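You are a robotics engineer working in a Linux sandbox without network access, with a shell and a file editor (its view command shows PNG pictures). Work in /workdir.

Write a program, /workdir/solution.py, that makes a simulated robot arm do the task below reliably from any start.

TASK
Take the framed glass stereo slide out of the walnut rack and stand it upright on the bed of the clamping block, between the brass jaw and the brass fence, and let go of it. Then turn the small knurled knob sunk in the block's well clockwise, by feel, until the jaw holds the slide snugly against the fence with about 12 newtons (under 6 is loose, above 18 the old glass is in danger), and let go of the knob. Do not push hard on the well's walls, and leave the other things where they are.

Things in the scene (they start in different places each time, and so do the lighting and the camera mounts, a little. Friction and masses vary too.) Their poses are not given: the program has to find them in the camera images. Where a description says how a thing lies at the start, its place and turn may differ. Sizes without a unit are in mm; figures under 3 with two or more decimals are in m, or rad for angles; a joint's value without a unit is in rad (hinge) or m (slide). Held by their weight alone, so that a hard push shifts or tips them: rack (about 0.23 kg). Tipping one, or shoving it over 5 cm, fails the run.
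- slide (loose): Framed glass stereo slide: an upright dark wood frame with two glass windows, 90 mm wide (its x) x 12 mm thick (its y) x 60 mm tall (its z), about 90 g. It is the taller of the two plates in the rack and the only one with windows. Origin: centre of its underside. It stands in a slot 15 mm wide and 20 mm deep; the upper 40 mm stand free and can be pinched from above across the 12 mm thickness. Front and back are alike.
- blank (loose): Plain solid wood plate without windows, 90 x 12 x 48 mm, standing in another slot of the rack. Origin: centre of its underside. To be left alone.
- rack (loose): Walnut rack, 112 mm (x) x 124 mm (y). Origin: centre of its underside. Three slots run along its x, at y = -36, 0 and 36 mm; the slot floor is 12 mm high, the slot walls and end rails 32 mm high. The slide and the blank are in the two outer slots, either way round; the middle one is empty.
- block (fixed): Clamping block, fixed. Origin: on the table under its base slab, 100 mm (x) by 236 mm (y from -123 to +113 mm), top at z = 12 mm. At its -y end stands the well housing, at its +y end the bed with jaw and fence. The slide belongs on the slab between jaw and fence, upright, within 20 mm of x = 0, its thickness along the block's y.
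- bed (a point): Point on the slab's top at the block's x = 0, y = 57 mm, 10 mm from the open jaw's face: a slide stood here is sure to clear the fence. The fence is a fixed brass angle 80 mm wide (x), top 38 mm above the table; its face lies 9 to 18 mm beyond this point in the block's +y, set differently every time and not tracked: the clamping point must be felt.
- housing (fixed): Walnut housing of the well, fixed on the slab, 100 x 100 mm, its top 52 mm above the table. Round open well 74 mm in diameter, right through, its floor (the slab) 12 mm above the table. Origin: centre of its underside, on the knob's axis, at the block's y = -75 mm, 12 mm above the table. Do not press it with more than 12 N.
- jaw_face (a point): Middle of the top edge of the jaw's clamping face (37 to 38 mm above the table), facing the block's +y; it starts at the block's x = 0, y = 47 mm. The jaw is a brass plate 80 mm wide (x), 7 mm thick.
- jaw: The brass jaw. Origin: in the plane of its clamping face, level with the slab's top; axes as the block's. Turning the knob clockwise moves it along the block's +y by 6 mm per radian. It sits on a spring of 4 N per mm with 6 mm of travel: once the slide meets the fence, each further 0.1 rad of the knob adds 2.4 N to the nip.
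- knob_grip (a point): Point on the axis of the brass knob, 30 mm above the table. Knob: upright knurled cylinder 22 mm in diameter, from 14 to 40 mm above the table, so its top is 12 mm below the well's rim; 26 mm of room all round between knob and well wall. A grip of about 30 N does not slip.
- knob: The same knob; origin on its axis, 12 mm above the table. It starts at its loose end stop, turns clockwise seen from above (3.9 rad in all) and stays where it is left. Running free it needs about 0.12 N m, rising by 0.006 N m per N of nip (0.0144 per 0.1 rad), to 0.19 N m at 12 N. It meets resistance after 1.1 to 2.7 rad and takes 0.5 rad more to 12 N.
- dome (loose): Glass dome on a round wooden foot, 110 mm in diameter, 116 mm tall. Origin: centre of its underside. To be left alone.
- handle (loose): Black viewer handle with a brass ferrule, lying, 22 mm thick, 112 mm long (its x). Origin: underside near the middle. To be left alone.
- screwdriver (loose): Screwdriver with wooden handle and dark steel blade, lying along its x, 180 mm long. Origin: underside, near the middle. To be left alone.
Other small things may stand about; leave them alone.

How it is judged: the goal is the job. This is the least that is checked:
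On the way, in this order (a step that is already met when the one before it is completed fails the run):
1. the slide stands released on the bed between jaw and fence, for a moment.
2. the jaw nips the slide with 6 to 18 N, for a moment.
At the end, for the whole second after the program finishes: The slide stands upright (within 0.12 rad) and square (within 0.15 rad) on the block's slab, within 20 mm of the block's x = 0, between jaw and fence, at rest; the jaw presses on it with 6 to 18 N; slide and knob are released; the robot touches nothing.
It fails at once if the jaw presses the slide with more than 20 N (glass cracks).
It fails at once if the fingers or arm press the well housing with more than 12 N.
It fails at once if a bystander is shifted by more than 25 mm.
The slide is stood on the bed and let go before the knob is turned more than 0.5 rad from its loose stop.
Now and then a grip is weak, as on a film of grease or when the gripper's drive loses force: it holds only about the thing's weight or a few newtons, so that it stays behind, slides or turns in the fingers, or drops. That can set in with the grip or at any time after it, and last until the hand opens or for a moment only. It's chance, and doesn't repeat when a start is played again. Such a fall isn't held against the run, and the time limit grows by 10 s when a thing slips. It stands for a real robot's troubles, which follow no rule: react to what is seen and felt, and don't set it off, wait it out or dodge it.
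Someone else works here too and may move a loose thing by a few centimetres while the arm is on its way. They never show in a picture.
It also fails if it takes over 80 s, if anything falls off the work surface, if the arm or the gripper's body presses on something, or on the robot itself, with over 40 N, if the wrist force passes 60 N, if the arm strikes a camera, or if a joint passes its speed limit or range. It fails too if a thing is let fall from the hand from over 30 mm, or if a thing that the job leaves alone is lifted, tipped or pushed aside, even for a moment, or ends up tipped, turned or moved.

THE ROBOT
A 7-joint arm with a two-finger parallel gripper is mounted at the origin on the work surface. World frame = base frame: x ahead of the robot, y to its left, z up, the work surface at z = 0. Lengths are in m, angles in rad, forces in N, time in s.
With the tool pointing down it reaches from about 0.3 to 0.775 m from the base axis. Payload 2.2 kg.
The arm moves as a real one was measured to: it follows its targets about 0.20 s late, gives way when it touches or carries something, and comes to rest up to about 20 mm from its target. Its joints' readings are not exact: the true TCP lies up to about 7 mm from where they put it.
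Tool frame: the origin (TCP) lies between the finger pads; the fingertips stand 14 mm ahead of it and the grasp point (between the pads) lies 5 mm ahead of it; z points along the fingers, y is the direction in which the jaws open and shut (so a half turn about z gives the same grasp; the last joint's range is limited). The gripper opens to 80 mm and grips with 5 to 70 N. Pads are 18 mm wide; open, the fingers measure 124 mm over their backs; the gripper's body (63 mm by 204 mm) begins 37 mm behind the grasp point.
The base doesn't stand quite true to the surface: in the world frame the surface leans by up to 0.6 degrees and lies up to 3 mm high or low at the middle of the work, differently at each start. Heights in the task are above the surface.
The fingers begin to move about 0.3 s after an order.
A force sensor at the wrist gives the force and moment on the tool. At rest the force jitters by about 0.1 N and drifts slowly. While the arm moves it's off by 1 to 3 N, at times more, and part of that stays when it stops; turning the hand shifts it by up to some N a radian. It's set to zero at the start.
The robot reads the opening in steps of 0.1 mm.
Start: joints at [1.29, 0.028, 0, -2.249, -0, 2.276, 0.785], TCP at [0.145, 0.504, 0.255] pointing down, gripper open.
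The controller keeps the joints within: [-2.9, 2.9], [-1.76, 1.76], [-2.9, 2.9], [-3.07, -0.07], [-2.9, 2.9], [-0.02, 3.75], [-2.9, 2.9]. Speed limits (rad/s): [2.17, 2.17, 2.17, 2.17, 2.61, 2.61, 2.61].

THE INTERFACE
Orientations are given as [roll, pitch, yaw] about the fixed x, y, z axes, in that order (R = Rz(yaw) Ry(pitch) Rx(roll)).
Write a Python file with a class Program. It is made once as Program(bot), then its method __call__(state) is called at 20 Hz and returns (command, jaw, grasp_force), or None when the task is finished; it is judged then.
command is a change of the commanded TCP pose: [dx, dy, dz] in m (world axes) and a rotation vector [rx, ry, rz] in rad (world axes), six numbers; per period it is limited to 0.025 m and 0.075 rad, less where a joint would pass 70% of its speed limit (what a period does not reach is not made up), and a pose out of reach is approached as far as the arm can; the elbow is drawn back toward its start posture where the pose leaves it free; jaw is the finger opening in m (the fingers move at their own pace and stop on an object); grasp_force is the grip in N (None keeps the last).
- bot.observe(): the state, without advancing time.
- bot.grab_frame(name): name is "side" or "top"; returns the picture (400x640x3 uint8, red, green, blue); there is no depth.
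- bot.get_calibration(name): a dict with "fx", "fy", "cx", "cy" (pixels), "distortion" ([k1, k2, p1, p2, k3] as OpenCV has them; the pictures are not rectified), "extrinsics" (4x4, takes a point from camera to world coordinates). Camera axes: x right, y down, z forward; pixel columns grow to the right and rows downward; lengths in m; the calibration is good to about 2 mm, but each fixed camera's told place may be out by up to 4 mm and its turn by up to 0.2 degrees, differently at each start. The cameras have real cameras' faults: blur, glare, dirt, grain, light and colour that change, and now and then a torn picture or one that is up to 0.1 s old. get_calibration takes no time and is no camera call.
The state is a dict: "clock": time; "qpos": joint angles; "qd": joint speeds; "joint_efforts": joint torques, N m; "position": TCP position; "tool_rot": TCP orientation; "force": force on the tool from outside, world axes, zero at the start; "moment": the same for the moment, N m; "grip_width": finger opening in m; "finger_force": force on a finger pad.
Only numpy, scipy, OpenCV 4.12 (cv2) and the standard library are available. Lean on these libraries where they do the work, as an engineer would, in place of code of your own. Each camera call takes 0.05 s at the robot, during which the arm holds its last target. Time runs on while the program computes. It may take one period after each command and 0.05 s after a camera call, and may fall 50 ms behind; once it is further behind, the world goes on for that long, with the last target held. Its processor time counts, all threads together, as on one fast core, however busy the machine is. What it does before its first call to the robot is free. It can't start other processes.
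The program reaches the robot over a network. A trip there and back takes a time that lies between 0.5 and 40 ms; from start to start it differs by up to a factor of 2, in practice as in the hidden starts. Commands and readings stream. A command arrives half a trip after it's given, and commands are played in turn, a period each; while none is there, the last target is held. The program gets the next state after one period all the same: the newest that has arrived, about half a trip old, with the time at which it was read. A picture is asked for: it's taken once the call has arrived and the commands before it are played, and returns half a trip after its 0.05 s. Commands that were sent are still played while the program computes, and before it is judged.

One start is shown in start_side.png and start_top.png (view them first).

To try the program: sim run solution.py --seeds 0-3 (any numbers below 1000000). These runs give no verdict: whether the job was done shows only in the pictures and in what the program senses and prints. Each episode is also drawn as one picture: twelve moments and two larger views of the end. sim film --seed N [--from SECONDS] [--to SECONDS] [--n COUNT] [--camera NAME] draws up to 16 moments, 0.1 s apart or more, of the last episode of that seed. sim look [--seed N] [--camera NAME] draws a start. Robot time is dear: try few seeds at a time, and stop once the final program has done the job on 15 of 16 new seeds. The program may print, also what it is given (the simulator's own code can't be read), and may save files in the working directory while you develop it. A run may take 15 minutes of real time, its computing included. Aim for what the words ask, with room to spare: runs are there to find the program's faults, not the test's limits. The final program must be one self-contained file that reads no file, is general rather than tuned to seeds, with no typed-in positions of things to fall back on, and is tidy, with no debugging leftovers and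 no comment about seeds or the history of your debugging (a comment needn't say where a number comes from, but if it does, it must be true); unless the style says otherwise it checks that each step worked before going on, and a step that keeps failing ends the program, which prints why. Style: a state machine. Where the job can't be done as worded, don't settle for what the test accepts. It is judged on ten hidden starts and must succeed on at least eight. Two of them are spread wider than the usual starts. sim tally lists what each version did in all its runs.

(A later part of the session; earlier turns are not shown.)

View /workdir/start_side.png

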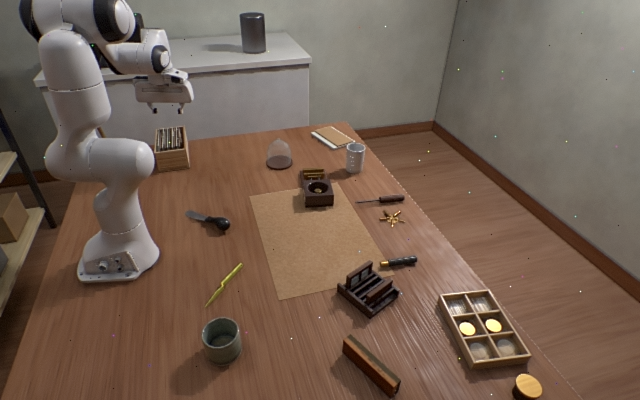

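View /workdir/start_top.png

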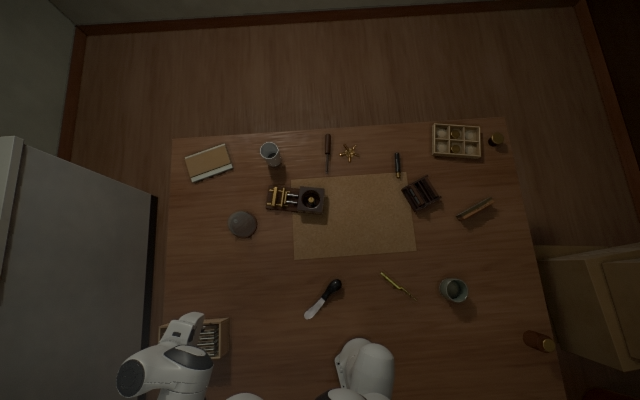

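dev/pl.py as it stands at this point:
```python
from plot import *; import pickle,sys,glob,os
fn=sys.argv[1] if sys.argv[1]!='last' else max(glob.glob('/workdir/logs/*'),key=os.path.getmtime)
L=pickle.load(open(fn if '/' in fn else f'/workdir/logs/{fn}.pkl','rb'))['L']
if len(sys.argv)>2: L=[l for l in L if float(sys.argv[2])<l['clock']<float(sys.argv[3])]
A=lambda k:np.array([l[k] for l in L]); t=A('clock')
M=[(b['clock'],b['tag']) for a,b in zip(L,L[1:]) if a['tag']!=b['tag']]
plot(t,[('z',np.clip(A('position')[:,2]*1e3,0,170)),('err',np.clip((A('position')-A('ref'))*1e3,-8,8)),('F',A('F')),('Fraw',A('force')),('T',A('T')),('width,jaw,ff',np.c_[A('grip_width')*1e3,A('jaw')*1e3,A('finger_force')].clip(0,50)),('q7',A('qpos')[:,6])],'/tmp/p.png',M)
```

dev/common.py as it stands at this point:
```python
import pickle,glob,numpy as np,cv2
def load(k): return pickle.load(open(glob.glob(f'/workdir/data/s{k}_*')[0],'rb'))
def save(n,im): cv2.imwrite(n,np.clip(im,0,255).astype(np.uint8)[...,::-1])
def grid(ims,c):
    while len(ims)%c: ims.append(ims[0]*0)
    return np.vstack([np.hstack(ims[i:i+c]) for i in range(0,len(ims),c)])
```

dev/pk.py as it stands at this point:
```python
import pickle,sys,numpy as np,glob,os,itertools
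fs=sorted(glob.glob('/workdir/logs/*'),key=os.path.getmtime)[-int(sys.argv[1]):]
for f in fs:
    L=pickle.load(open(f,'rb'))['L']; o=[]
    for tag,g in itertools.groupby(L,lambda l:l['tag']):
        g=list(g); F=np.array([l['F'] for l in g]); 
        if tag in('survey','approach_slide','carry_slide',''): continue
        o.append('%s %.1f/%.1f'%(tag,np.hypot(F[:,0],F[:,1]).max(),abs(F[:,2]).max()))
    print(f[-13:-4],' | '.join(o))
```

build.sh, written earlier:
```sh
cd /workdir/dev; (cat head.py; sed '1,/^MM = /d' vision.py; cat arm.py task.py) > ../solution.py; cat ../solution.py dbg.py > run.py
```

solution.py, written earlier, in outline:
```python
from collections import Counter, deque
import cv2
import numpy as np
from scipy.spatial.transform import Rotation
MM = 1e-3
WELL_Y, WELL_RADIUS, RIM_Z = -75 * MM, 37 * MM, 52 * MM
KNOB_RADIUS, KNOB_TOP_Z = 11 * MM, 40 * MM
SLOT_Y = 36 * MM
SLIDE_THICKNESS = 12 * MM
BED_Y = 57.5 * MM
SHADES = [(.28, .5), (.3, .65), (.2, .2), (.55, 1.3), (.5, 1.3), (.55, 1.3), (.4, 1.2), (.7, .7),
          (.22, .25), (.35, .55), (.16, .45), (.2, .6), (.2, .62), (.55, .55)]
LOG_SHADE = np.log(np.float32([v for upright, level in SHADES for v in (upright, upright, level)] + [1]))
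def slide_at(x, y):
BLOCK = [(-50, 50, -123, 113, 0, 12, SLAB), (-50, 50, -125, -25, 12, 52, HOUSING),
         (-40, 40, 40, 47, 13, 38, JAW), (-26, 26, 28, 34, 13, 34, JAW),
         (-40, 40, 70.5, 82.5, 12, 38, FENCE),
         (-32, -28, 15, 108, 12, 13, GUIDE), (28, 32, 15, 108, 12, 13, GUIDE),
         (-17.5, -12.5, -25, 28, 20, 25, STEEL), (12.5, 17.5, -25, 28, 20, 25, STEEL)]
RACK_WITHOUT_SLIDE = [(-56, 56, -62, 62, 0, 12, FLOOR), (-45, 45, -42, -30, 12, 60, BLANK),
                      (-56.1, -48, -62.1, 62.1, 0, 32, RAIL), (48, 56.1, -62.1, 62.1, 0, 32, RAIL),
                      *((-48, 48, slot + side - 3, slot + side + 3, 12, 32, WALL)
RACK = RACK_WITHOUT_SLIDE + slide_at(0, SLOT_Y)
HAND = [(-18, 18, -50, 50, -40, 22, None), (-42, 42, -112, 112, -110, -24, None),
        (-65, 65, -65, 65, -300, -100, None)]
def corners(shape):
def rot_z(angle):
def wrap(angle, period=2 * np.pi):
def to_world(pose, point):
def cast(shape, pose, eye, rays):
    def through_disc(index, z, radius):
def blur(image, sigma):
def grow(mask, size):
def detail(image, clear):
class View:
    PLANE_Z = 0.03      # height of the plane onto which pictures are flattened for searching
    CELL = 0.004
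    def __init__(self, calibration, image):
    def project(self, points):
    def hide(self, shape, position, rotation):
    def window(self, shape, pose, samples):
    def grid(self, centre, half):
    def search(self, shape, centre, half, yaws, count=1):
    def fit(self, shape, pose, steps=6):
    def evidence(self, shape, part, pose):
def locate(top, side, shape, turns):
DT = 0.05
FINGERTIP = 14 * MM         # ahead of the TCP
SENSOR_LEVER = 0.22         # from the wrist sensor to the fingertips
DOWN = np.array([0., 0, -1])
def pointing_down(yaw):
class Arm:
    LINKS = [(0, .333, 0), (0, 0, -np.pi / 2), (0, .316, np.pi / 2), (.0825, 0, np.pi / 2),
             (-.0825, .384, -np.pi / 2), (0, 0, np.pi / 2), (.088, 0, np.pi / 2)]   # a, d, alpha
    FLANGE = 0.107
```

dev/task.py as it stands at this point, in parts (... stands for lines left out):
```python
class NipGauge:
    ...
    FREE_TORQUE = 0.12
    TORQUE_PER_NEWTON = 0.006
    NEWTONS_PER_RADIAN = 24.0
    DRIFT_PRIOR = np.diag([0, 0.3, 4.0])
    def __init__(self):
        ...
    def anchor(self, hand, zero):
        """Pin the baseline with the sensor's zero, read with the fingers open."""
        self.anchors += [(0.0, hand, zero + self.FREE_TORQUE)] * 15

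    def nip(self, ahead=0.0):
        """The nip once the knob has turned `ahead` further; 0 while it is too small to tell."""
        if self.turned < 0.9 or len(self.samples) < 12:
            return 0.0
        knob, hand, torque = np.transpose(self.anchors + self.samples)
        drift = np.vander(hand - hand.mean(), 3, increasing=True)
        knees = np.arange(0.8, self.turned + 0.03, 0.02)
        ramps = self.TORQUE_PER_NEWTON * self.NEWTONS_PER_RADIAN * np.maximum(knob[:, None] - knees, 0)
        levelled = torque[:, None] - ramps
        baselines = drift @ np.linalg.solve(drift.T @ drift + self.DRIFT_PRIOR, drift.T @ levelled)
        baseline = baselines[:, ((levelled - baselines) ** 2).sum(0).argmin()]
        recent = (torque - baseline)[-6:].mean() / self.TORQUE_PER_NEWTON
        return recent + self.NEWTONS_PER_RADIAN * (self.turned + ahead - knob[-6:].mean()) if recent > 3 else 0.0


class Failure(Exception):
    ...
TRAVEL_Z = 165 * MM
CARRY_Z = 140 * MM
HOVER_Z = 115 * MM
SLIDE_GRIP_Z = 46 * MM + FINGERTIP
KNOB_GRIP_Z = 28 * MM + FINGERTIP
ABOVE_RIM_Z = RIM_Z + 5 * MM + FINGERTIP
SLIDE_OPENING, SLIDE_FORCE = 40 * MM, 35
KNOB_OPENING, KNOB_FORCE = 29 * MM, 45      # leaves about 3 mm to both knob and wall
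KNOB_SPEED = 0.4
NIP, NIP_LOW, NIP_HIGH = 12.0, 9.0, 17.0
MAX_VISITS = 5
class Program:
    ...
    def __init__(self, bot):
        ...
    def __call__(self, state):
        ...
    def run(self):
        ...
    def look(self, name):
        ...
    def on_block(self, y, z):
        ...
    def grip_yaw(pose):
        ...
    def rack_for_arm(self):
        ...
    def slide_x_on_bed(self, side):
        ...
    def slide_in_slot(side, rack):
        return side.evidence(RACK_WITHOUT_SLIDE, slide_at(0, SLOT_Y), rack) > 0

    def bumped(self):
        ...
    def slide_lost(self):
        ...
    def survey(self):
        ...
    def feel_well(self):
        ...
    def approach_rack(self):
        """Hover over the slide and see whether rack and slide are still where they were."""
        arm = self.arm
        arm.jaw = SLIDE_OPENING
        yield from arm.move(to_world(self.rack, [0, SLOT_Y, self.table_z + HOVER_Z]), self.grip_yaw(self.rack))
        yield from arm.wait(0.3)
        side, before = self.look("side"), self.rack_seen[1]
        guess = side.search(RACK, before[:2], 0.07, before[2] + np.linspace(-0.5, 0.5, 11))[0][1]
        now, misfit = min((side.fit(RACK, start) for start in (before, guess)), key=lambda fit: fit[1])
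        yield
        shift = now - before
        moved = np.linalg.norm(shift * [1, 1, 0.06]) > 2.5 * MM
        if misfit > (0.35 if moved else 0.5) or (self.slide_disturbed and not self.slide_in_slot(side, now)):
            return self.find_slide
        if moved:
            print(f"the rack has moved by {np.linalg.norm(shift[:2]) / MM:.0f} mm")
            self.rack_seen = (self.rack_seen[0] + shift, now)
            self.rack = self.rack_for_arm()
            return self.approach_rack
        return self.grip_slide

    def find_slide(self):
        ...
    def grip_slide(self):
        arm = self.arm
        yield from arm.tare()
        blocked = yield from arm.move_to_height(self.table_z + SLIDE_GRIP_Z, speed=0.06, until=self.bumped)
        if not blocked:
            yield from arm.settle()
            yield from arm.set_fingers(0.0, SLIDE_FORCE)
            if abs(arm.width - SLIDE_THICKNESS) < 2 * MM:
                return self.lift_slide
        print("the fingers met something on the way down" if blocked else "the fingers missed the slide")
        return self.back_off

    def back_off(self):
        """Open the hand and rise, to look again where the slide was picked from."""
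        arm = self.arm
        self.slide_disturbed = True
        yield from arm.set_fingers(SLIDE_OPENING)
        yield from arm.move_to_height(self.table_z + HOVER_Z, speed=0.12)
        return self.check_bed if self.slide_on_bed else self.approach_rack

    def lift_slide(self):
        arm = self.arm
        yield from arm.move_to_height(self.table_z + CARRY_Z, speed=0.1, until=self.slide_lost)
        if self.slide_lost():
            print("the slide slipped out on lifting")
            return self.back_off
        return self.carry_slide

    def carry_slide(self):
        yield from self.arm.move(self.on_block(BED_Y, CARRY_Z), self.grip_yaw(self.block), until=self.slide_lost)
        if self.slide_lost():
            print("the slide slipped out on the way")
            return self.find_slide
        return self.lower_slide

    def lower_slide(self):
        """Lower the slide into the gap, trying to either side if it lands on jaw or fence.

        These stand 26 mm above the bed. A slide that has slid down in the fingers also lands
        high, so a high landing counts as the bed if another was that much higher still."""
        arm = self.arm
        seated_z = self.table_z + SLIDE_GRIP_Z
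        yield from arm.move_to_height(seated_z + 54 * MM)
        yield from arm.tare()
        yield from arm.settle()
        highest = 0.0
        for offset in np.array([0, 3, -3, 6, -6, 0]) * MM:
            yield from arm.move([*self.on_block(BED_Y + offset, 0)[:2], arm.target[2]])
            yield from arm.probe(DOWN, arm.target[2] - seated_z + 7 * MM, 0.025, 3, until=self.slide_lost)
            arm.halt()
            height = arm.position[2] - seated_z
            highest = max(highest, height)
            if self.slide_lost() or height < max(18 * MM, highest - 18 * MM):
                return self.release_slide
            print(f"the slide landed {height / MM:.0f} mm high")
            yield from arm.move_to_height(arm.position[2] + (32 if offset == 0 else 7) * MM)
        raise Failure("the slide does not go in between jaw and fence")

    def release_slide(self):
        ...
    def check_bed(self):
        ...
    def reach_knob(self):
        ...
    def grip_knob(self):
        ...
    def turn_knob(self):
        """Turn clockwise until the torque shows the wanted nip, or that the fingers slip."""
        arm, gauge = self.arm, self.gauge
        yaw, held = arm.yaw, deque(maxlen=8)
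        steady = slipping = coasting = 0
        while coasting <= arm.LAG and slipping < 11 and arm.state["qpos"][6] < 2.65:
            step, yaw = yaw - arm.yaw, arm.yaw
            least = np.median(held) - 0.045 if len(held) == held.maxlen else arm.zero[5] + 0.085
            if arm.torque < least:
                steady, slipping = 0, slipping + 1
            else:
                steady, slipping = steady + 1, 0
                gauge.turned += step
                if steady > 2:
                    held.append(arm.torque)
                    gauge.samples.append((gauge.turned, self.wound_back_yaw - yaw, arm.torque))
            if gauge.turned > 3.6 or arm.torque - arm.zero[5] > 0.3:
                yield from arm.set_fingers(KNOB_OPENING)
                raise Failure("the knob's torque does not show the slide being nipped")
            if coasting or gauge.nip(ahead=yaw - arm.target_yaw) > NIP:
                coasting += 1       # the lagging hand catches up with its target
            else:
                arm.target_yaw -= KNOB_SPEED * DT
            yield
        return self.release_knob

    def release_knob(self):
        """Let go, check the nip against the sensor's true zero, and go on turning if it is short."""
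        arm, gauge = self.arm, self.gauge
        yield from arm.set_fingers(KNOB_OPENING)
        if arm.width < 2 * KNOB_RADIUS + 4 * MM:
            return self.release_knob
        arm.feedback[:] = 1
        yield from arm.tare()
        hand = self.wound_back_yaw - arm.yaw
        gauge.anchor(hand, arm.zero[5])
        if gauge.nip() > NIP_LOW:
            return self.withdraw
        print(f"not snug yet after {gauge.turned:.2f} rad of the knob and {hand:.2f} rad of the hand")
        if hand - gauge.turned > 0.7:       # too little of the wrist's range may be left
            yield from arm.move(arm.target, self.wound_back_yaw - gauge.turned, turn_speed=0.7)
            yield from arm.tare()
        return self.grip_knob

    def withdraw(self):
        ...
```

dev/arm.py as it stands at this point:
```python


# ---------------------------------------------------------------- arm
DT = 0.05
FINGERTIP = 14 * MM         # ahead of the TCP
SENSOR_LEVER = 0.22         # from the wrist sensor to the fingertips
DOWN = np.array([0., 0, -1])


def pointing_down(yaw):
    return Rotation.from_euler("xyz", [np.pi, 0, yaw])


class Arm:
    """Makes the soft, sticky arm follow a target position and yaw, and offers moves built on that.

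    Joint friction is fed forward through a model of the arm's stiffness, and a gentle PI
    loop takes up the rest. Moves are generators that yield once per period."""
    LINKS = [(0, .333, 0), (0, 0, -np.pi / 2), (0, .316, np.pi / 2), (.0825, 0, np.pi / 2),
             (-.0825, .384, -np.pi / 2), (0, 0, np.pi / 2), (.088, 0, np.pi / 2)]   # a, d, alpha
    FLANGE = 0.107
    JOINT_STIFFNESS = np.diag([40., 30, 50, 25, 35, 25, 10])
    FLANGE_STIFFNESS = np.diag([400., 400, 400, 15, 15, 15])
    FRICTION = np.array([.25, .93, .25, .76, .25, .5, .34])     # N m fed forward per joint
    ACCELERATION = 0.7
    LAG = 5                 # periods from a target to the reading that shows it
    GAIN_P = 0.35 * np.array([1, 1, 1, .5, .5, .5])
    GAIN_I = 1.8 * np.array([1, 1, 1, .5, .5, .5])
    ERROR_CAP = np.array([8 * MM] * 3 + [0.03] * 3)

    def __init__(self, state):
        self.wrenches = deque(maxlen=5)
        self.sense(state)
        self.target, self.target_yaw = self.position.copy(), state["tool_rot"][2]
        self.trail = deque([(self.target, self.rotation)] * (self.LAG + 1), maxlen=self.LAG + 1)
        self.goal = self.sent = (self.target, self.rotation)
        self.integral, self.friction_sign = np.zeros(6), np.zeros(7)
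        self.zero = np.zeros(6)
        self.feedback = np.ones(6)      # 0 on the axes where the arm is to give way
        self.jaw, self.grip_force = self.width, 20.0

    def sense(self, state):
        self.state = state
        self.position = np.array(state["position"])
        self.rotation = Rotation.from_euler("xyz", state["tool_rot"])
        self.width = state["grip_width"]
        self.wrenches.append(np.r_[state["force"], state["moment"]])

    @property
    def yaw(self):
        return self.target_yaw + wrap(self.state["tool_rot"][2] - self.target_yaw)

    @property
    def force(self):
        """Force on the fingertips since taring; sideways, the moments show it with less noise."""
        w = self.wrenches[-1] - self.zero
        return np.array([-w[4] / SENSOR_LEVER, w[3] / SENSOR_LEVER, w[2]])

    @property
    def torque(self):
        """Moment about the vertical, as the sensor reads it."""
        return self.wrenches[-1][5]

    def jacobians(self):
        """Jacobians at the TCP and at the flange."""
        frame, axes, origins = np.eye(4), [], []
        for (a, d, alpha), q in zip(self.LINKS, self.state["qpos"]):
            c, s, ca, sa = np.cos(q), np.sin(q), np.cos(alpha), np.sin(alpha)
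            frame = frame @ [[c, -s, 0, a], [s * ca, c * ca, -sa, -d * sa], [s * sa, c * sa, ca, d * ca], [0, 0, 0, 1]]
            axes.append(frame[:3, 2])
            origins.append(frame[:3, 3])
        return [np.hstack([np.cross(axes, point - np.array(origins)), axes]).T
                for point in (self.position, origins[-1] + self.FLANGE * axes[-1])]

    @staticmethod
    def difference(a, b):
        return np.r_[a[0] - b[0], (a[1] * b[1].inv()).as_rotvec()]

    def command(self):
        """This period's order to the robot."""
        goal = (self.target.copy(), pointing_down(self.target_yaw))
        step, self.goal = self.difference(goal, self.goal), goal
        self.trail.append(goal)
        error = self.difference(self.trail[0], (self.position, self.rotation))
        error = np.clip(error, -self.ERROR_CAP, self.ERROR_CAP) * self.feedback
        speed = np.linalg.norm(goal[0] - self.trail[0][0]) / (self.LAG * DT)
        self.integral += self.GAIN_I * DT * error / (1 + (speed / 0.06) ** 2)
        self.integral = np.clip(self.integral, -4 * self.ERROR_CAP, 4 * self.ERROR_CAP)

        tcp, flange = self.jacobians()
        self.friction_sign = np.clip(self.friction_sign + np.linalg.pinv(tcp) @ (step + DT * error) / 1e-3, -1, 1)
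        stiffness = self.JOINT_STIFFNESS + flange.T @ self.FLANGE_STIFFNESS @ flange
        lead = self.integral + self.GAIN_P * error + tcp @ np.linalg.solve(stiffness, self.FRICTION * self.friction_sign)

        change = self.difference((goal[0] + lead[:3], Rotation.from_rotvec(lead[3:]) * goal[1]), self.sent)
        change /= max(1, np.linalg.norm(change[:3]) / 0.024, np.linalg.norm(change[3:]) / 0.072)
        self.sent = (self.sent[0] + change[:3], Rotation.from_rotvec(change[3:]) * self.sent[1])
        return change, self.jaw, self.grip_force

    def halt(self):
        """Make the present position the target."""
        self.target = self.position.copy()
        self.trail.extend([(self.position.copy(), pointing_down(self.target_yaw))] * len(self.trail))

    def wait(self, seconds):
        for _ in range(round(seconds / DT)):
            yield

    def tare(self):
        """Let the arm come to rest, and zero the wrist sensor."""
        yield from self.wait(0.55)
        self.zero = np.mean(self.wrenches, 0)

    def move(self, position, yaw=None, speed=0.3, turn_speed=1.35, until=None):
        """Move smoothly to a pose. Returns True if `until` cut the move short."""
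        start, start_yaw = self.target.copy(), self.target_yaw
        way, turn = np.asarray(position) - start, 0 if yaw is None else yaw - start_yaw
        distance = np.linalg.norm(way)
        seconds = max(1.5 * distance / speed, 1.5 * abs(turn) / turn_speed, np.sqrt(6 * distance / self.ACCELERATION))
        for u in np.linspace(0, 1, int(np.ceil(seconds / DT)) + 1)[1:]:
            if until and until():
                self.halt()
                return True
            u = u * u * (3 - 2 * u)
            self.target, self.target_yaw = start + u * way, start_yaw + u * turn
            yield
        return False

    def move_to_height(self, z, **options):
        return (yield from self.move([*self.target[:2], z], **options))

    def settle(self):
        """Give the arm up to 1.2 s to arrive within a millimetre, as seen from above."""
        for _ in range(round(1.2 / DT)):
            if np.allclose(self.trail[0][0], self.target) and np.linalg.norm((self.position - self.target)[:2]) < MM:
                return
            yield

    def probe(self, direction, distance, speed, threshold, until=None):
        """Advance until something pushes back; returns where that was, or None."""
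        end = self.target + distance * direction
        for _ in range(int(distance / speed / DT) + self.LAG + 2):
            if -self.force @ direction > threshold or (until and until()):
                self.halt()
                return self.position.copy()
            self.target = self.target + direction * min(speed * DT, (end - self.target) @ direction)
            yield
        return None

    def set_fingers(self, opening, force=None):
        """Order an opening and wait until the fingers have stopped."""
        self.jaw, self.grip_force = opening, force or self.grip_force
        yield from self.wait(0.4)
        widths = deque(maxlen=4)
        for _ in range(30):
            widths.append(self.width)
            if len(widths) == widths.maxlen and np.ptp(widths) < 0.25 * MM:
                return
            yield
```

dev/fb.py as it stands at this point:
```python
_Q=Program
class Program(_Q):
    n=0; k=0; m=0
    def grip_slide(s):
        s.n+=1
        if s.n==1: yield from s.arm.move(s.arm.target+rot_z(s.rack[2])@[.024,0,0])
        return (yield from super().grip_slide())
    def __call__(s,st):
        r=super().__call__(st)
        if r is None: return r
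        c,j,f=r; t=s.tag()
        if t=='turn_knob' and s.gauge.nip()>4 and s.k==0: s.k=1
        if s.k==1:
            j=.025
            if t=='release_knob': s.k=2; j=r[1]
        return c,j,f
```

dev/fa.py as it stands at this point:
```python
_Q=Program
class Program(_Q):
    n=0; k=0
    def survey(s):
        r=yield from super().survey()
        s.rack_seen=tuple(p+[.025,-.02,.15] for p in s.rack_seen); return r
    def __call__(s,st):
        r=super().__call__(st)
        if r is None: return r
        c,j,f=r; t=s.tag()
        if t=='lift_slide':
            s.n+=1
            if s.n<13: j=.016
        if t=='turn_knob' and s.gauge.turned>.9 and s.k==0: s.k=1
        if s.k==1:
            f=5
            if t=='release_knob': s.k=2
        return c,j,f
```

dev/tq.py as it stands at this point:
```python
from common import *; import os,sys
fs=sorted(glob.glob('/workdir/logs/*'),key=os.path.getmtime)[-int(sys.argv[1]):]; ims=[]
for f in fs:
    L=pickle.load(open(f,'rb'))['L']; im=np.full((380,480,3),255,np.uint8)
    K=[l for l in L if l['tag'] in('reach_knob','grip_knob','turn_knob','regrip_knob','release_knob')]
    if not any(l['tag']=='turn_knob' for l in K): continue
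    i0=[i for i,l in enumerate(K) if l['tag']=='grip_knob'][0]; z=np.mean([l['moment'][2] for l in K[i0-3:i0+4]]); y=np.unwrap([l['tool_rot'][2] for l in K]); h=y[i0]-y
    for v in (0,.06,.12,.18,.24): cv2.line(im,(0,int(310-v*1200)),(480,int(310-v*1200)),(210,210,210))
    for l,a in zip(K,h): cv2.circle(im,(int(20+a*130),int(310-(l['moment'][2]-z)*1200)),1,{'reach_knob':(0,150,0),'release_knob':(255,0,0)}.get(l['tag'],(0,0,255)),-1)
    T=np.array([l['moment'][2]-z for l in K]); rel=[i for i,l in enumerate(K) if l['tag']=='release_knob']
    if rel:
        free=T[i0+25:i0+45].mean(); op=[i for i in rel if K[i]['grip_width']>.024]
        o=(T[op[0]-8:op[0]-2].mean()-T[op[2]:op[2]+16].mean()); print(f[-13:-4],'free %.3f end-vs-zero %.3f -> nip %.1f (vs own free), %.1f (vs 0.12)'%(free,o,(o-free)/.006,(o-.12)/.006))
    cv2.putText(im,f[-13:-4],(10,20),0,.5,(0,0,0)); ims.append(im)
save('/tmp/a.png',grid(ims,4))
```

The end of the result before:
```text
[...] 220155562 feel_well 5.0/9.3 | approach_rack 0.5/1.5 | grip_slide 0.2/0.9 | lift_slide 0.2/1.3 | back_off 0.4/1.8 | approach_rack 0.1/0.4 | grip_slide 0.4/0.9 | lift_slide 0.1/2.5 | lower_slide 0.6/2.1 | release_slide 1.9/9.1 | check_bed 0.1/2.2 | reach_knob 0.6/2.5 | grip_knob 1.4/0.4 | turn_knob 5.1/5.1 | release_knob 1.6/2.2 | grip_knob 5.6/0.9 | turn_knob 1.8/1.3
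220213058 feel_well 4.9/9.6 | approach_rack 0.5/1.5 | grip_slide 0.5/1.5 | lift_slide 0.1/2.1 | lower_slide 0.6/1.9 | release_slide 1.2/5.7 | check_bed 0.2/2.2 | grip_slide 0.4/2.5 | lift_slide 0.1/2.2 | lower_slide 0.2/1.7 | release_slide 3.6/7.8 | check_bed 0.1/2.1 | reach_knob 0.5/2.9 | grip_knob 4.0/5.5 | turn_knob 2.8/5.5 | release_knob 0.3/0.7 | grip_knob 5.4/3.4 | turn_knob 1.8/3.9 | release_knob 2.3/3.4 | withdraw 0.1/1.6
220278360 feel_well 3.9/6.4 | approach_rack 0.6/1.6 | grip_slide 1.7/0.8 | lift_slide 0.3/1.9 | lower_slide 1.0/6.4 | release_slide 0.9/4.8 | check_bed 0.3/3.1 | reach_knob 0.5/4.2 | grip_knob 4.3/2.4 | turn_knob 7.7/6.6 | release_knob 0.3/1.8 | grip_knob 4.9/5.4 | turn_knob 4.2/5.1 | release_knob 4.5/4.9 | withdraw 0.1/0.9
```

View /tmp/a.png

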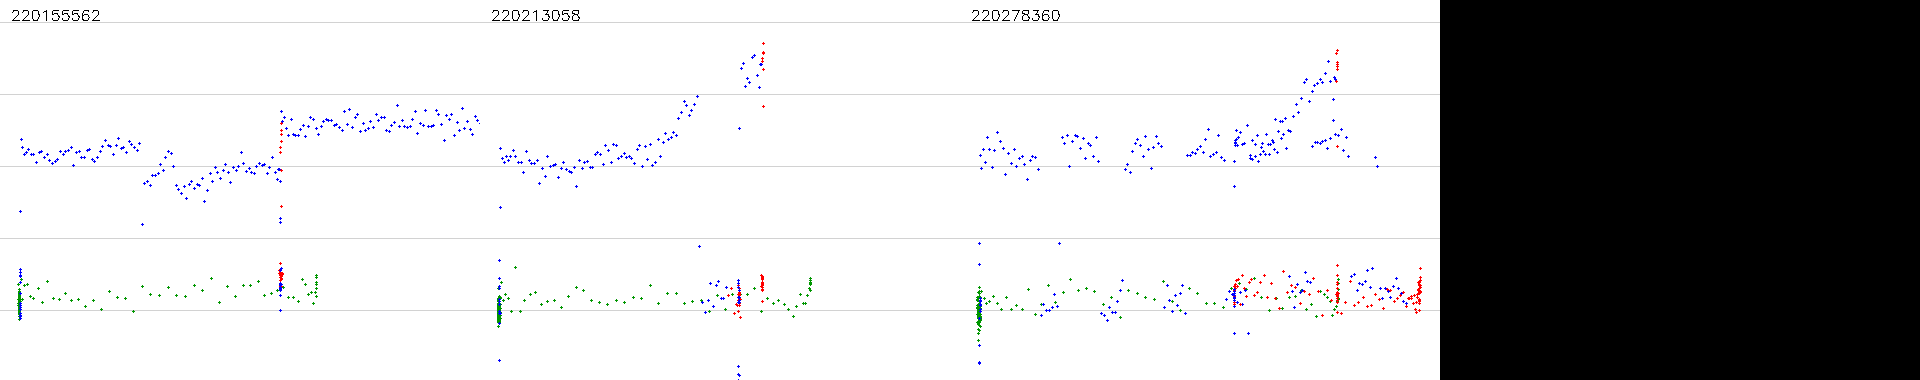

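```bash
cd /workdir/dev; python3 - <<'E'
s=open('task.py').read()
s=s.replace('''        """Pin the baseline with the sensor's zero, read with the fingers open."""
''','''        """Pin the baseline with the sensor's zero, read with the fingers open.

        If the knob was still running free, the older samples go: they may hide a slip."""
        if all(torque - zero < self.FREE_TORQUE + 5 * self.TORQUE_PER_NEWTON for _, _, torque in self.samples[-6:]):
            self.samples, self.anchors = [], []
''')
s=s.replace("len(self.samples) < 12","len(self.samples) < 6")
s=s.replace("np.median(held) - 0.045 if len(held) == held.maxlen else arm.zero[5] + 0.085","np.median(held) - 0.025 if len(held) == held.maxlen else arm.zero[5] + 0.09")
s=s.replace("if arm.torque < least:",'if arm.torque < least or arm.state["finger_force"] < KNOB_FORCE / 2:')
s=s.replace("steady, slipping = steady + 1, 0","steady, slipping = steady + 1, max(slipping - 1, 0)")
s=s.replace("if gauge.turned > 3.6 or arm.torque - arm.zero[5] > 0.3:","if arm.torque - arm.zero[5] > 0.3:")
s=s.replace("the knob's torque does not show the slide being nipped","the knob has jammed")
s=s.replace("""        if hand - gauge.turned > 0.7:       # too little of the wrist's range may be left
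            yield from arm.move(arm.target, self.wound_back_yaw - gauge.turned, turn_speed=0.7)""","""        if hand > min(gauge.turned + 0.7, 3.4):     # too little of the wrist's range may be left
            yield from arm.move(arm.target, self.wound_back_yaw - min(gauge.turned, 2.0), turn_speed=0.8)""")
open('task.py','w').write(s)
E
sh build.sh; python3 pl.py 220278360 16 62
```

View /tmp/p.png

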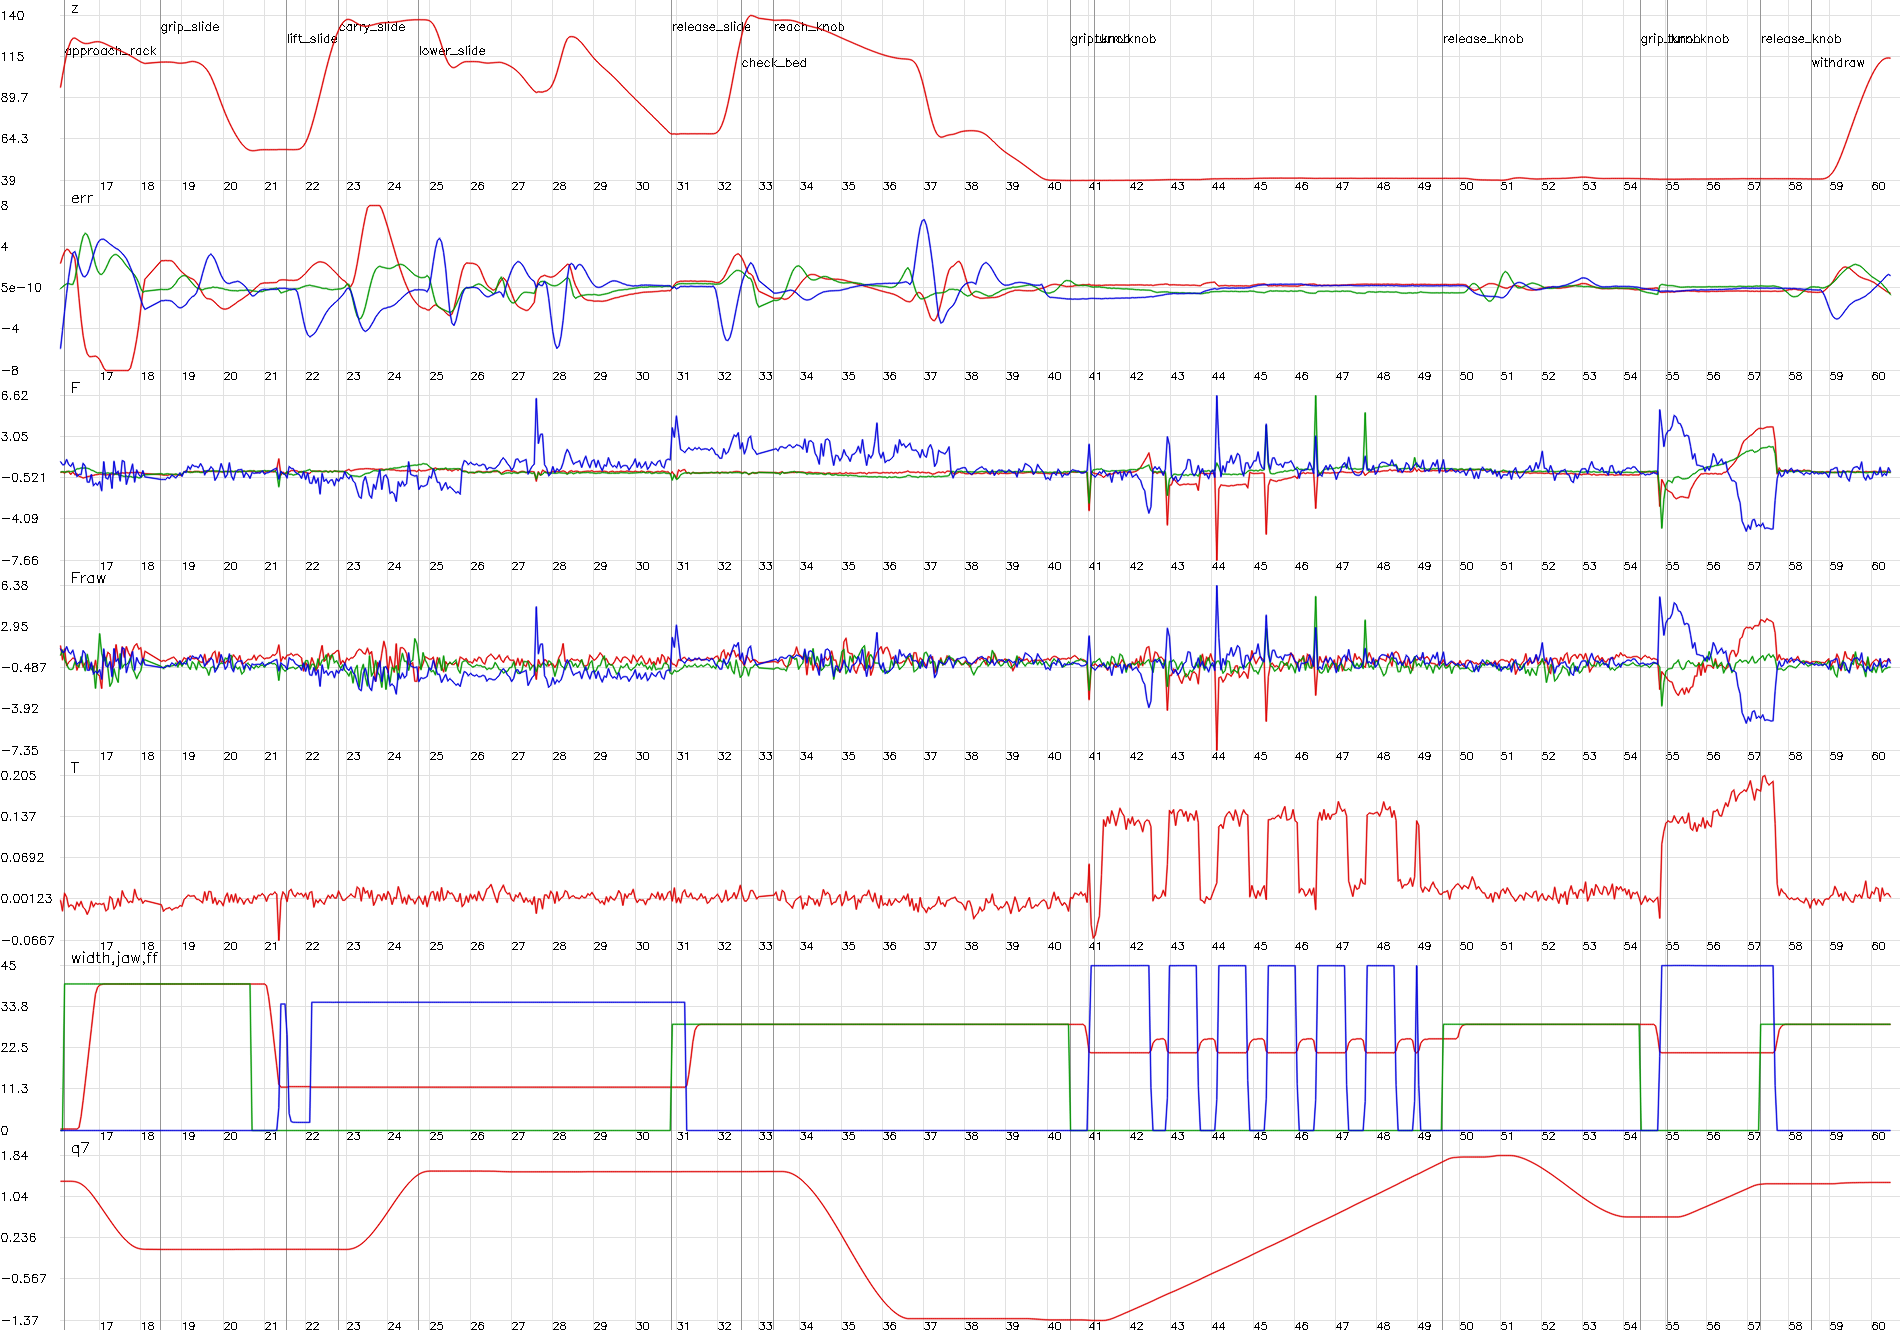

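```bash
cd /workdir/dev; python3 - <<'E'
s=open('task.py').read()
s=s.replace('arm.state["finger_force"] < KNOB_FORCE / 2','arm.grip_is_weak')
a=s.index("    def lift_slide");b=s.index("    def carry_slide")
s=s[:a]+'''    def lift_slide(self):
        """Lift the slide clear; if the grip feels weak while it is still in its slot, grip anew."""
        arm = self.arm
        grip_z = arm.target[2]

        def failing():
            return self.slide_lost() or (arm.grip_is_weak and arm.position[2] < grip_z + 5 * MM)

        stopped = yield from arm.move_to_height(self.table_z + CARRY_Z, speed=0.1, until=failing)
        if self.slide_lost():
            print("the slide slipped out on lifting")
            return self.back_off
        if stopped:
            print("the grip feels weak")
            yield from arm.move_to_height(grip_z, speed=0.03)
            return self.back_off
        return self.carry_slide

'''+s[b:]
s=s.replace("(32 if offset == 0 else 7) * MM","7 * MM")
s=s.replace("""            yield from arm.move_to_height(arm.position[2] + 7 * MM)
""","""            yield from arm.move_to_height(seated_z + min(height + 32 * MM, 60 * MM))
""")
open('task.py','w').write(s)
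s=open('arm.py').read()
s=s.replace("    def jacobians",'''    @property
    def grip_is_weak(self):
        return self.state["finger_force"] < self.grip_force / 2

    def jacobians''')
open('arm.py','w').write(s)
E
sh build.sh
cat > fa.py <<'E'
_Q=Program
class Program(_Q):
    n=0; k=0; m=0
    def approach_rack(s):
        r=yield from super().approach_rack(); s.m+=1
        return s.find_slide if s.m==1 else r
    def __call__(s,st):
        r=super().__call__(st)
        if r is None: return r
        c,j,f=r; t=s.tag()
        if t in('grip_slide','lift_slide') and s.m==2: f=5
        if t=='turn_knob' and s.gauge.turned>.9 and s.k==0: s.k=1
        if s.k==1:
            f=5; s.arm.grip_force=5
            if t=='release_knob': s.k=2
        return c,j,f
E
cat > fb.py <<'E'
_Q=Program
class Program(_Q):
    n=0
    def __call__(s,st):
        r=super().__call__(st)
        if r is None: return r
        c,j,f=r; t=s.tag()
        if t=='carry_slide':
            s.n+=1
            if 8<s.n<13: j=.016
        return c,j,f
E
for x in a b; do cat run.py f$x.py > r$x.py; done; cd ..; sim run dev/ra.py --seeds 116; sim run dev/rb.py --seeds 120; cd dev; python3 tq.py 2
```

View /tmp/a.png

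```text
seed 116: ran (78.29 s, 2.68 s of it while the program computed)
  peaks (forces smoothed over 0.04 s; joint_speed as a share of its limit): {'wrist_N': 7.98, 'joint_speed': 0.57}
  printed:
      0.0 s  survey
      1.6 s  feel_well
     15.5 s  approach_rack
     18.7 s  find_slide
     26.5 s  approach_rack
     27.9 s  grip_slide
     31.0 s  lift_slide
    the grip feels weak
     31.1 s  back_off
     32.7 s  approach_rack
    the rack has moved by 4 mm
     33.5 s  approach_rack
     34.4 s  find_slide
     42.3 s  approach_rack
     43.8 s  grip_slide
     46.8 s  lift_slide
     48.1 s  carry_slide
     51.2 s  lower_slide
     54.7 s  release_slide
     56.6 s  check_bed
     57.2 s  reach_knob
     63.7 s  grip_knob
     64.3 s  turn_knob
     67.8 s  release_knob
    not snug yet after 1.00 rad of the knob and 1.40 rad of the hand
     69.1 s  grip_knob
     69.7 s  turn_knob
     73.8 s  release_knob
     75.1 s  withdraw
    Done: the slide is clamped with about 11.9 N.
    /workdir/logs/220419283.pkl
seed 116 drawn, picture: /workdir/pics/film_63_116.png
1 run
seed 120: ran (30.2 s, 1.88 s of it while the program computed)
  peaks (forces smoothed over 0.04 s; joint_speed as a share of its limit): {'wrist_N': 4.61, 'joint_speed': 0.35}
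  printed:
      0.0 s  survey
      1.8 s  feel_well
     16.9 s  approach_rack
     19.6 s  grip_slide
     22.6 s  lift_slide
     23.9 s  carry_slide
    the slide slipped out on the way
     24.9 s  find_slide
    Giving up: the slide stands neither in its slot nor on the bed, and I cannot pick it up lying.
    /workdir/logs/220453538.pkl
seed 120 drawn, picture: /workdir/pics/film_64_120.png
1 run
220419283 free 0.122 end-vs-zero 0.090 -> nip -5.4 (vs own free), -5.0 (vs 0.12)
```

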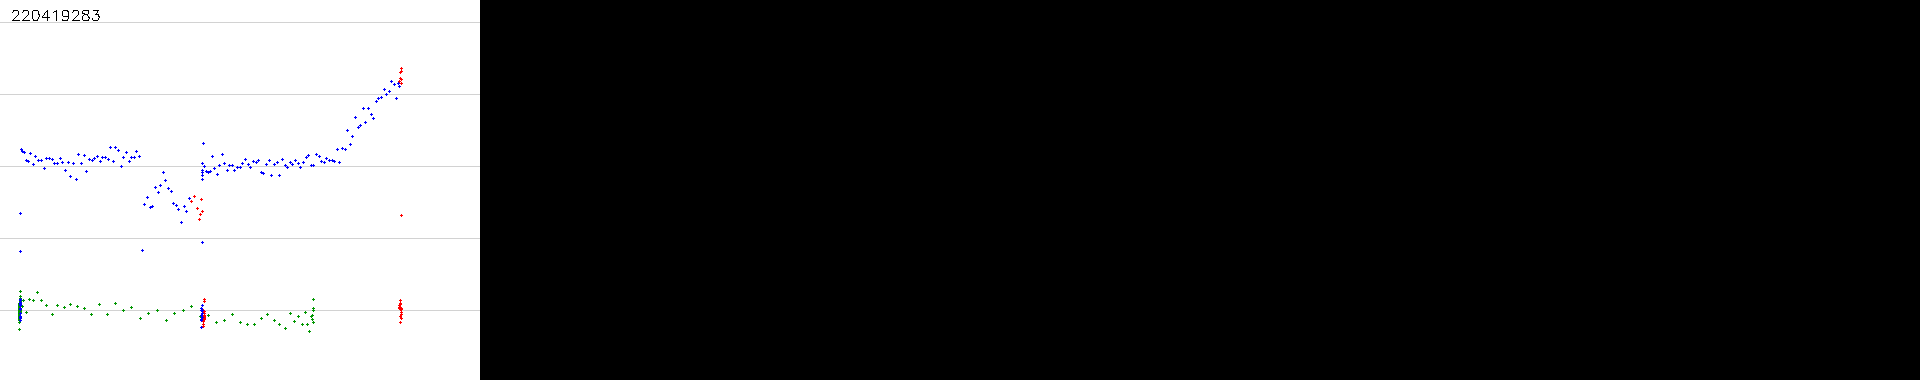

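```bash
cd /workdir/dev; cat > ev3.py <<'E'
import sys; sys.path.insert(0,'/workdir'); from solution import *; from common import *; import os
ims=[]
for f in ('220419283','220453538'):
    D=pickle.load(open(f'/workdir/logs/{f}.pkl','rb')); r=D['vars']['rack_seen'][1]
    for v in D['views']:
        if v['name']!='side': continue
        V=View(v['cal'],v['im']); V.clear=v['clear']; p,m=V.fit(RACK,r,8)
        print(round(v['t'],1),((p-r)*1e3).round(1),round(m,2),round(V.evidence(RACK_WITHOUT_SLIDE,slide_at(0,SLOT_Y),p),2))
        u,w=V.project(to_world(r,[0,0,.05])).astype(int); R=45 if f=='220419283' else 75; im=(v['im']*(.6+.4*v['clear'][...,None]))[w-R:w+R,u-R:u+R]; ims.append(cv2.resize(im/np.percentile(im,98)*255,(380,380),interpolation=cv2.INTER_CUBIC))
save('/tmp/a.png',grid(ims,4))
E
python3 ev3.py
```

View /tmp/a.png

```text
0.0 [ -1.   -3.9 -17.7] 0.26 0.41
18.3 [ -0.9  -3.5 -20.7] 0.18 0.04
22.4 [ -1.   -3.9 -17.6] 0.26 0.42
27.5 [ -1.   -3.4 -17.6] 0.14 0.0
33.1 [-0.1  0.2 -2.1] 0.16 0.01
34.0 [-0.   0.3 -2.9] 0.17 -0.01
38.2 [-0.   0.   0.1] 0.25 0.44
43.4 [-0.3  0.3  2. ] 0.13 0.0
56.9 [ 0.5  3.  13.1] 0.38 -0.82
0.0 [ 0.  -0.  -0.4] 0.11 0.56
19.2 [0.1 0.4 4. ] 0.1 0.53
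27.9 [ 0.  -0.   3.3] 0.29 -0.9
```

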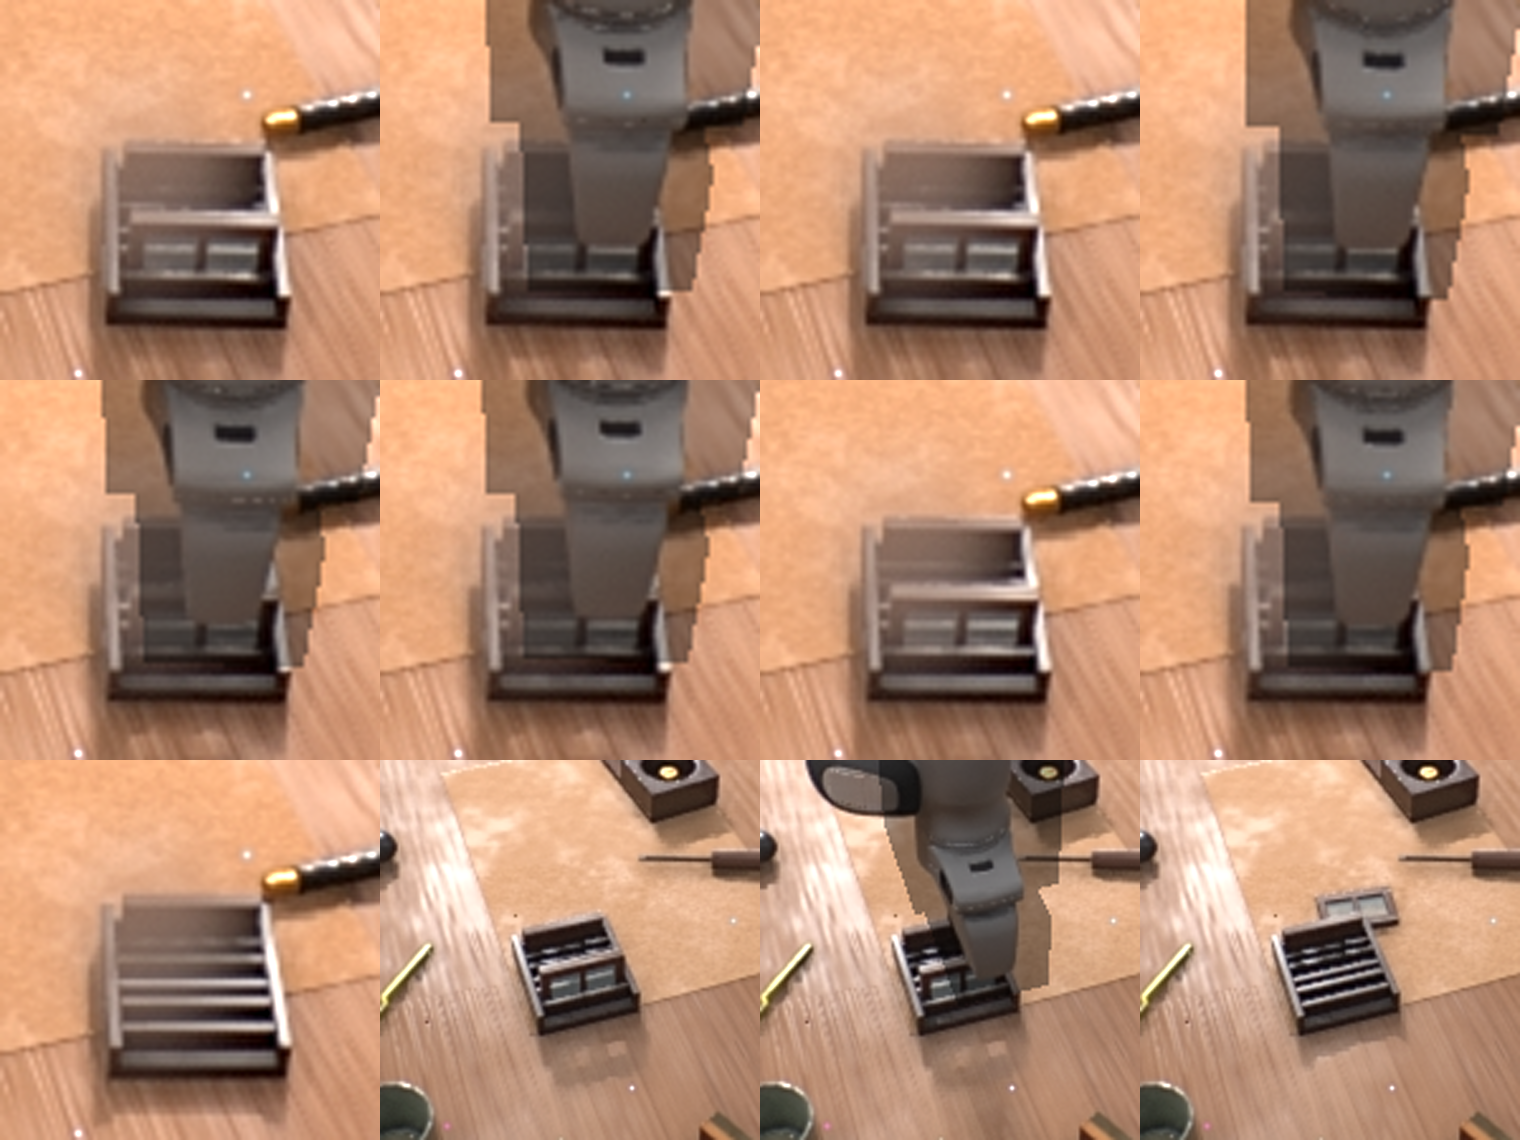

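```bash
cd /workdir/dev; python3 - <<'E'
s=open('task.py').read()
s=s.replace("[0, SLOT_Y, self.table_z + HOVER_Z]","[0, SLOT_Y, self.table_z + CARRY_Z]")
s=s.replace("slide_at(0, SLOT_Y), rack) > 0","slide_at(0, SLOT_Y), rack) > -0.1")
s=s.replace("self.table_z + SLIDE_GRIP_Z, speed=0.06","self.table_z + SLIDE_GRIP_Z, speed=0.07")
open('task.py','w').write(s)
E
sh build.sh; cd ..; sim run dev/run.py --seeds 200-207 | grep -v -e drawn | awk '/ s  [a-z_]+$/{printf "%s ", $3; next}{print}'; cd dev; python3 tq.py 8; python3 pk.py 8
```

```text
seed 200: ran (48.9 s, 1.33 s of it while the program computed)
  peaks (forces smoothed over 0.04 s; joint_speed as a share of its limit): {'wrist_N': 3.96, 'joint_speed': 0.52}
  printed:
survey feel_well approach_rack grip_slide lift_slide carry_slide lower_slide release_slide check_bed reach_knob grip_knob turn_knob release_knob withdraw     Done: the slide is clamped with about 12.0 N.
    /workdir/logs/220533976.pkl
seed 201: ran (58.73 s, 1.3 s of it while the program computed)
  peaks (forces smoothed over 0.04 s; joint_speed as a share of its limit): {'wrist_N': 4.09, 'joint_speed': 0.52}
  printed:
survey feel_well approach_rack grip_slide lift_slide     the grip feels weak
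back_off approach_rack grip_slide lift_slide carry_slide lower_slide release_slide check_bed reach_knob grip_knob turn_knob release_knob withdraw     Done: the slide is clamped with about 11.9 N.
    /workdir/logs/220542519.pkl
seed 202: ran (50.37 s, 1.0 s of it while the program computed)
  peaks (forces smoothed over 0.04 s; joint_speed as a share of its limit): {'wrist_N': 8.84, 'joint_speed': 0.59}
  printed:
survey feel_well approach_rack grip_slide lift_slide carry_slide lower_slide release_slide check_bed reach_knob grip_knob turn_knob release_knob withdraw     Done: the slide is clamped with about 10.2 N.
    /workdir/logs/220534589.pkl
seed 203: ran (51.17 s, 1.48 s of it while the program computed)
  peaks (forces smoothed over 0.04 s; joint_speed as a share of its limit): {'wrist_N': 5.24, 'joint_speed': 0.53}
  printed:
survey feel_well approach_rack grip_slide lift_slide carry_slide lower_slide release_slide check_bed reach_knob grip_knob turn_knob release_knob withdraw     Done: the slide is clamped with about 11.5 N.
    /workdir/logs/220537003.pkl
seed 204: ran (51.09 s, 1.34 s of it while the program computed)
  peaks (forces smoothed over 0.04 s; joint_speed as a share of its limit): {'wrist_N': 9.01, 'joint_speed': 0.53}
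  printed:
survey feel_well approach_rack grip_slide lift_slide carry_slide lower_slide release_slide check_bed reach_knob grip_knob turn_knob release_knob withdraw     Done: the slide is clamped with about 10.5 N.
    /workdir/logs/220584134.pkl
seed 205: ran (50.26 s, 1.49 s of it while the program computed)
  peaks (forces smoothed over 0.04 s; joint_speed as a share of its limit): {'wrist_N': 6.89, 'joint_speed': 0.54}
  printed:
survey feel_well approach_rack grip_slide lift_slide carry_slide lower_slide release_slide check_bed reach_knob grip_knob turn_knob release_knob withdraw     Done: the slide is clamped with about 11.1 N.
    /workdir/logs/220581052.pkl
seed 206: ran (52.64 s, 1.34 s of it while the program computed)
  peaks (forces smoothed over 0.04 s; joint_speed as a share of its limit): {'wrist_N': 7.1, 'joint_speed': 0.53}
  printed:
survey feel_well approach_rack grip_slide lift_slide carry_slide lower_slide release_slide check_bed reach_knob grip_knob turn_knob release_knob withdraw     Done: the slide is clamped with about 12.8 N.
    /workdir/logs/220586023.pkl
seed 207: ran (50.89 s, 0.96 s of it while the program computed)
  peaks (forces smoothed over 0.04 s; joint_speed as a share of its limit): {'wrist_N': 9.52, 'joint_speed': 0.57}
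  printed:
survey feel_well approach_rack grip_slide lift_slide carry_slide lower_slide release_slide check_bed reach_knob grip_knob turn_knob release_knob withdraw     Done: the slide is clamped with about 10.6 N.
    /workdir/logs/220594697.pkl
8 run
220533976 free 0.136 end-vs-zero 0.195 -> nip 10.0 (vs own free), 12.6 (vs 0.12)
220534589 free 0.123 end-vs-zero 0.191 -> nip 11.3 (vs own free), 11.9 (vs 0.12)
220537003 free 0.125 end-vs-zero 0.197 -> nip 12.0 (vs own free), 12.8 (vs 0.12)
220542519 free 0.128 end-vs-zero 0.193 -> nip 10.9 (vs own free), 12.2 (vs 0.12)
220581052 free 0.127 end-vs-zero 0.206 -> nip 13.1 (vs own free), 14.3 (vs 0.12)
220584134 free 0.119 end-vs-zero 0.186 -> nip 11.2 (vs own free), 11.1 (vs 0.12)
220586023 free 0.134 end-vs-zero 0.188 -> nip 9.1 (vs own free), 11.4 (vs 0.12)
220594697 free 0.119 end-vs-zero 0.190 -> nip 11.8 (vs own free), 11.7 (vs 0.12)
220533976 feel_well 2.8/3.7 | approach_rack 0.5/1.4 | grip_slide 2.5/1.1 | lift_slide 0.2/1.6 | lower_slide 0.5/1.5 | release_slide 1.2/4.8 | check_bed 0.1/1.5 | reach_knob 0.5/2.4 | grip_knob 1.5/2.3 | turn_knob 2.3/2.9 | release_knob 1.8/0.6 | withdraw 0.1/1.1
220534589 feel_well 4.0/8.7 | approach_rack 0.4/1.3 | grip_slide 0.3/1.0 | lift_slide 0.2/2.5 | lower_slide 0.4/1.5 | release_slide 4.7/17.1 | check_bed 0.1/2.3 | reach_knob 0.5/2.3 | grip_knob 4.9/2.6 | turn_knob 2.5/3.1 | release_knob 2.2/5.0 | withdraw 0.2/1.0
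220537003 feel_well 2.8/4.4 | approach_rack 0.5/1.7 | grip_slide 0.5/1.2 | lift_slide 0.1/2.1 | lower_slide 0.4/1.8 | release_slide 0.8/3.9 | check_bed 0.2/1.8 | reach_knob 0.4/2.8 | grip_knob 2.3/2.2 | turn_knob 2.7/3.2 | release_knob 1.4/0.9 | withdraw 0.2/1.0
220542519 feel_well 2.9/4.2 | approach_rack 0.4/2.3 | grip_slide 0.4/1.7 | lift_slide 0.7/0.1 | back_off 0.1/2.1 | approach_rack 0.1/0.8 | grip_slide 0.8/0.8 | lift_slide 0.2/2.1 | lower_slide 0.3/2.0 | release_slide 1.8/6.0 | check_bed 0.3/1.6 | reach_knob 0.6/2.2 | grip_knob 1.8/2.1 | turn_knob 2.2/3.1 | release_knob 1.4/0.8 | withdraw 0.1/1.2
220581052 feel_well 3.9/6.4 | approach_rack 0.4/2.2 | grip_slide 0.7/1.8 | lift_slide 0.2/2.0 | lower_slide 0.7/2.2 | release_slide 0.7/5.6 | check_bed 0.1/1.4 | reach_knob 0.6/3.0 | grip_knob 1.3/1.7 | turn_knob 2.3/4.2 | release_knob 1.7/1.0 | withdraw 0.2/0.9
220584134 feel_well 4.8/9.2 | approach_rack 0.5/2.3 | grip_slide 1.8/1.0 | lift_slide 0.4/1.9 | lower_slide 0.7/2.9 | release_slide 1.5/6.1 | check_bed 0.1/2.0 | reach_knob 0.5/3.3 | grip_knob 0.6/0.3 | turn_knob 1.8/4.9 | release_knob 1.9/1.4 | withdraw 0.2/1.2
220586023 feel_well 4.1/6.0 | approach_rack 0.5/2.0 | grip_slide 1.9/1.5 | lift_slide 0.1/2.2 | lower_slide 0.5/1.9 | release_slide 1.4/5.6 | check_bed 0.2/1.7 | reach_knob 0.5/2.2 | grip_knob 1.8/2.5 | turn_knob 2.6/4.1 | release_knob 1.6/0.8 | withdraw 0.2/0.7
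220594697 feel_well 4.8/8.8 | approach_rack 0.5/1.9 | grip_slide 0.5/0.9 | lift_slide 0.2/2.5 | lower_slide 0.4/2.3 | release_slide 0.2/2.0 | check_bed 0.1/1.7 | reach_knob 0.5/2.5 | grip_knob 2.5/4.3 | turn_knob 1.8/4.6 | release_knob 1.1/2.2 | withdraw 0.2/1.3
```

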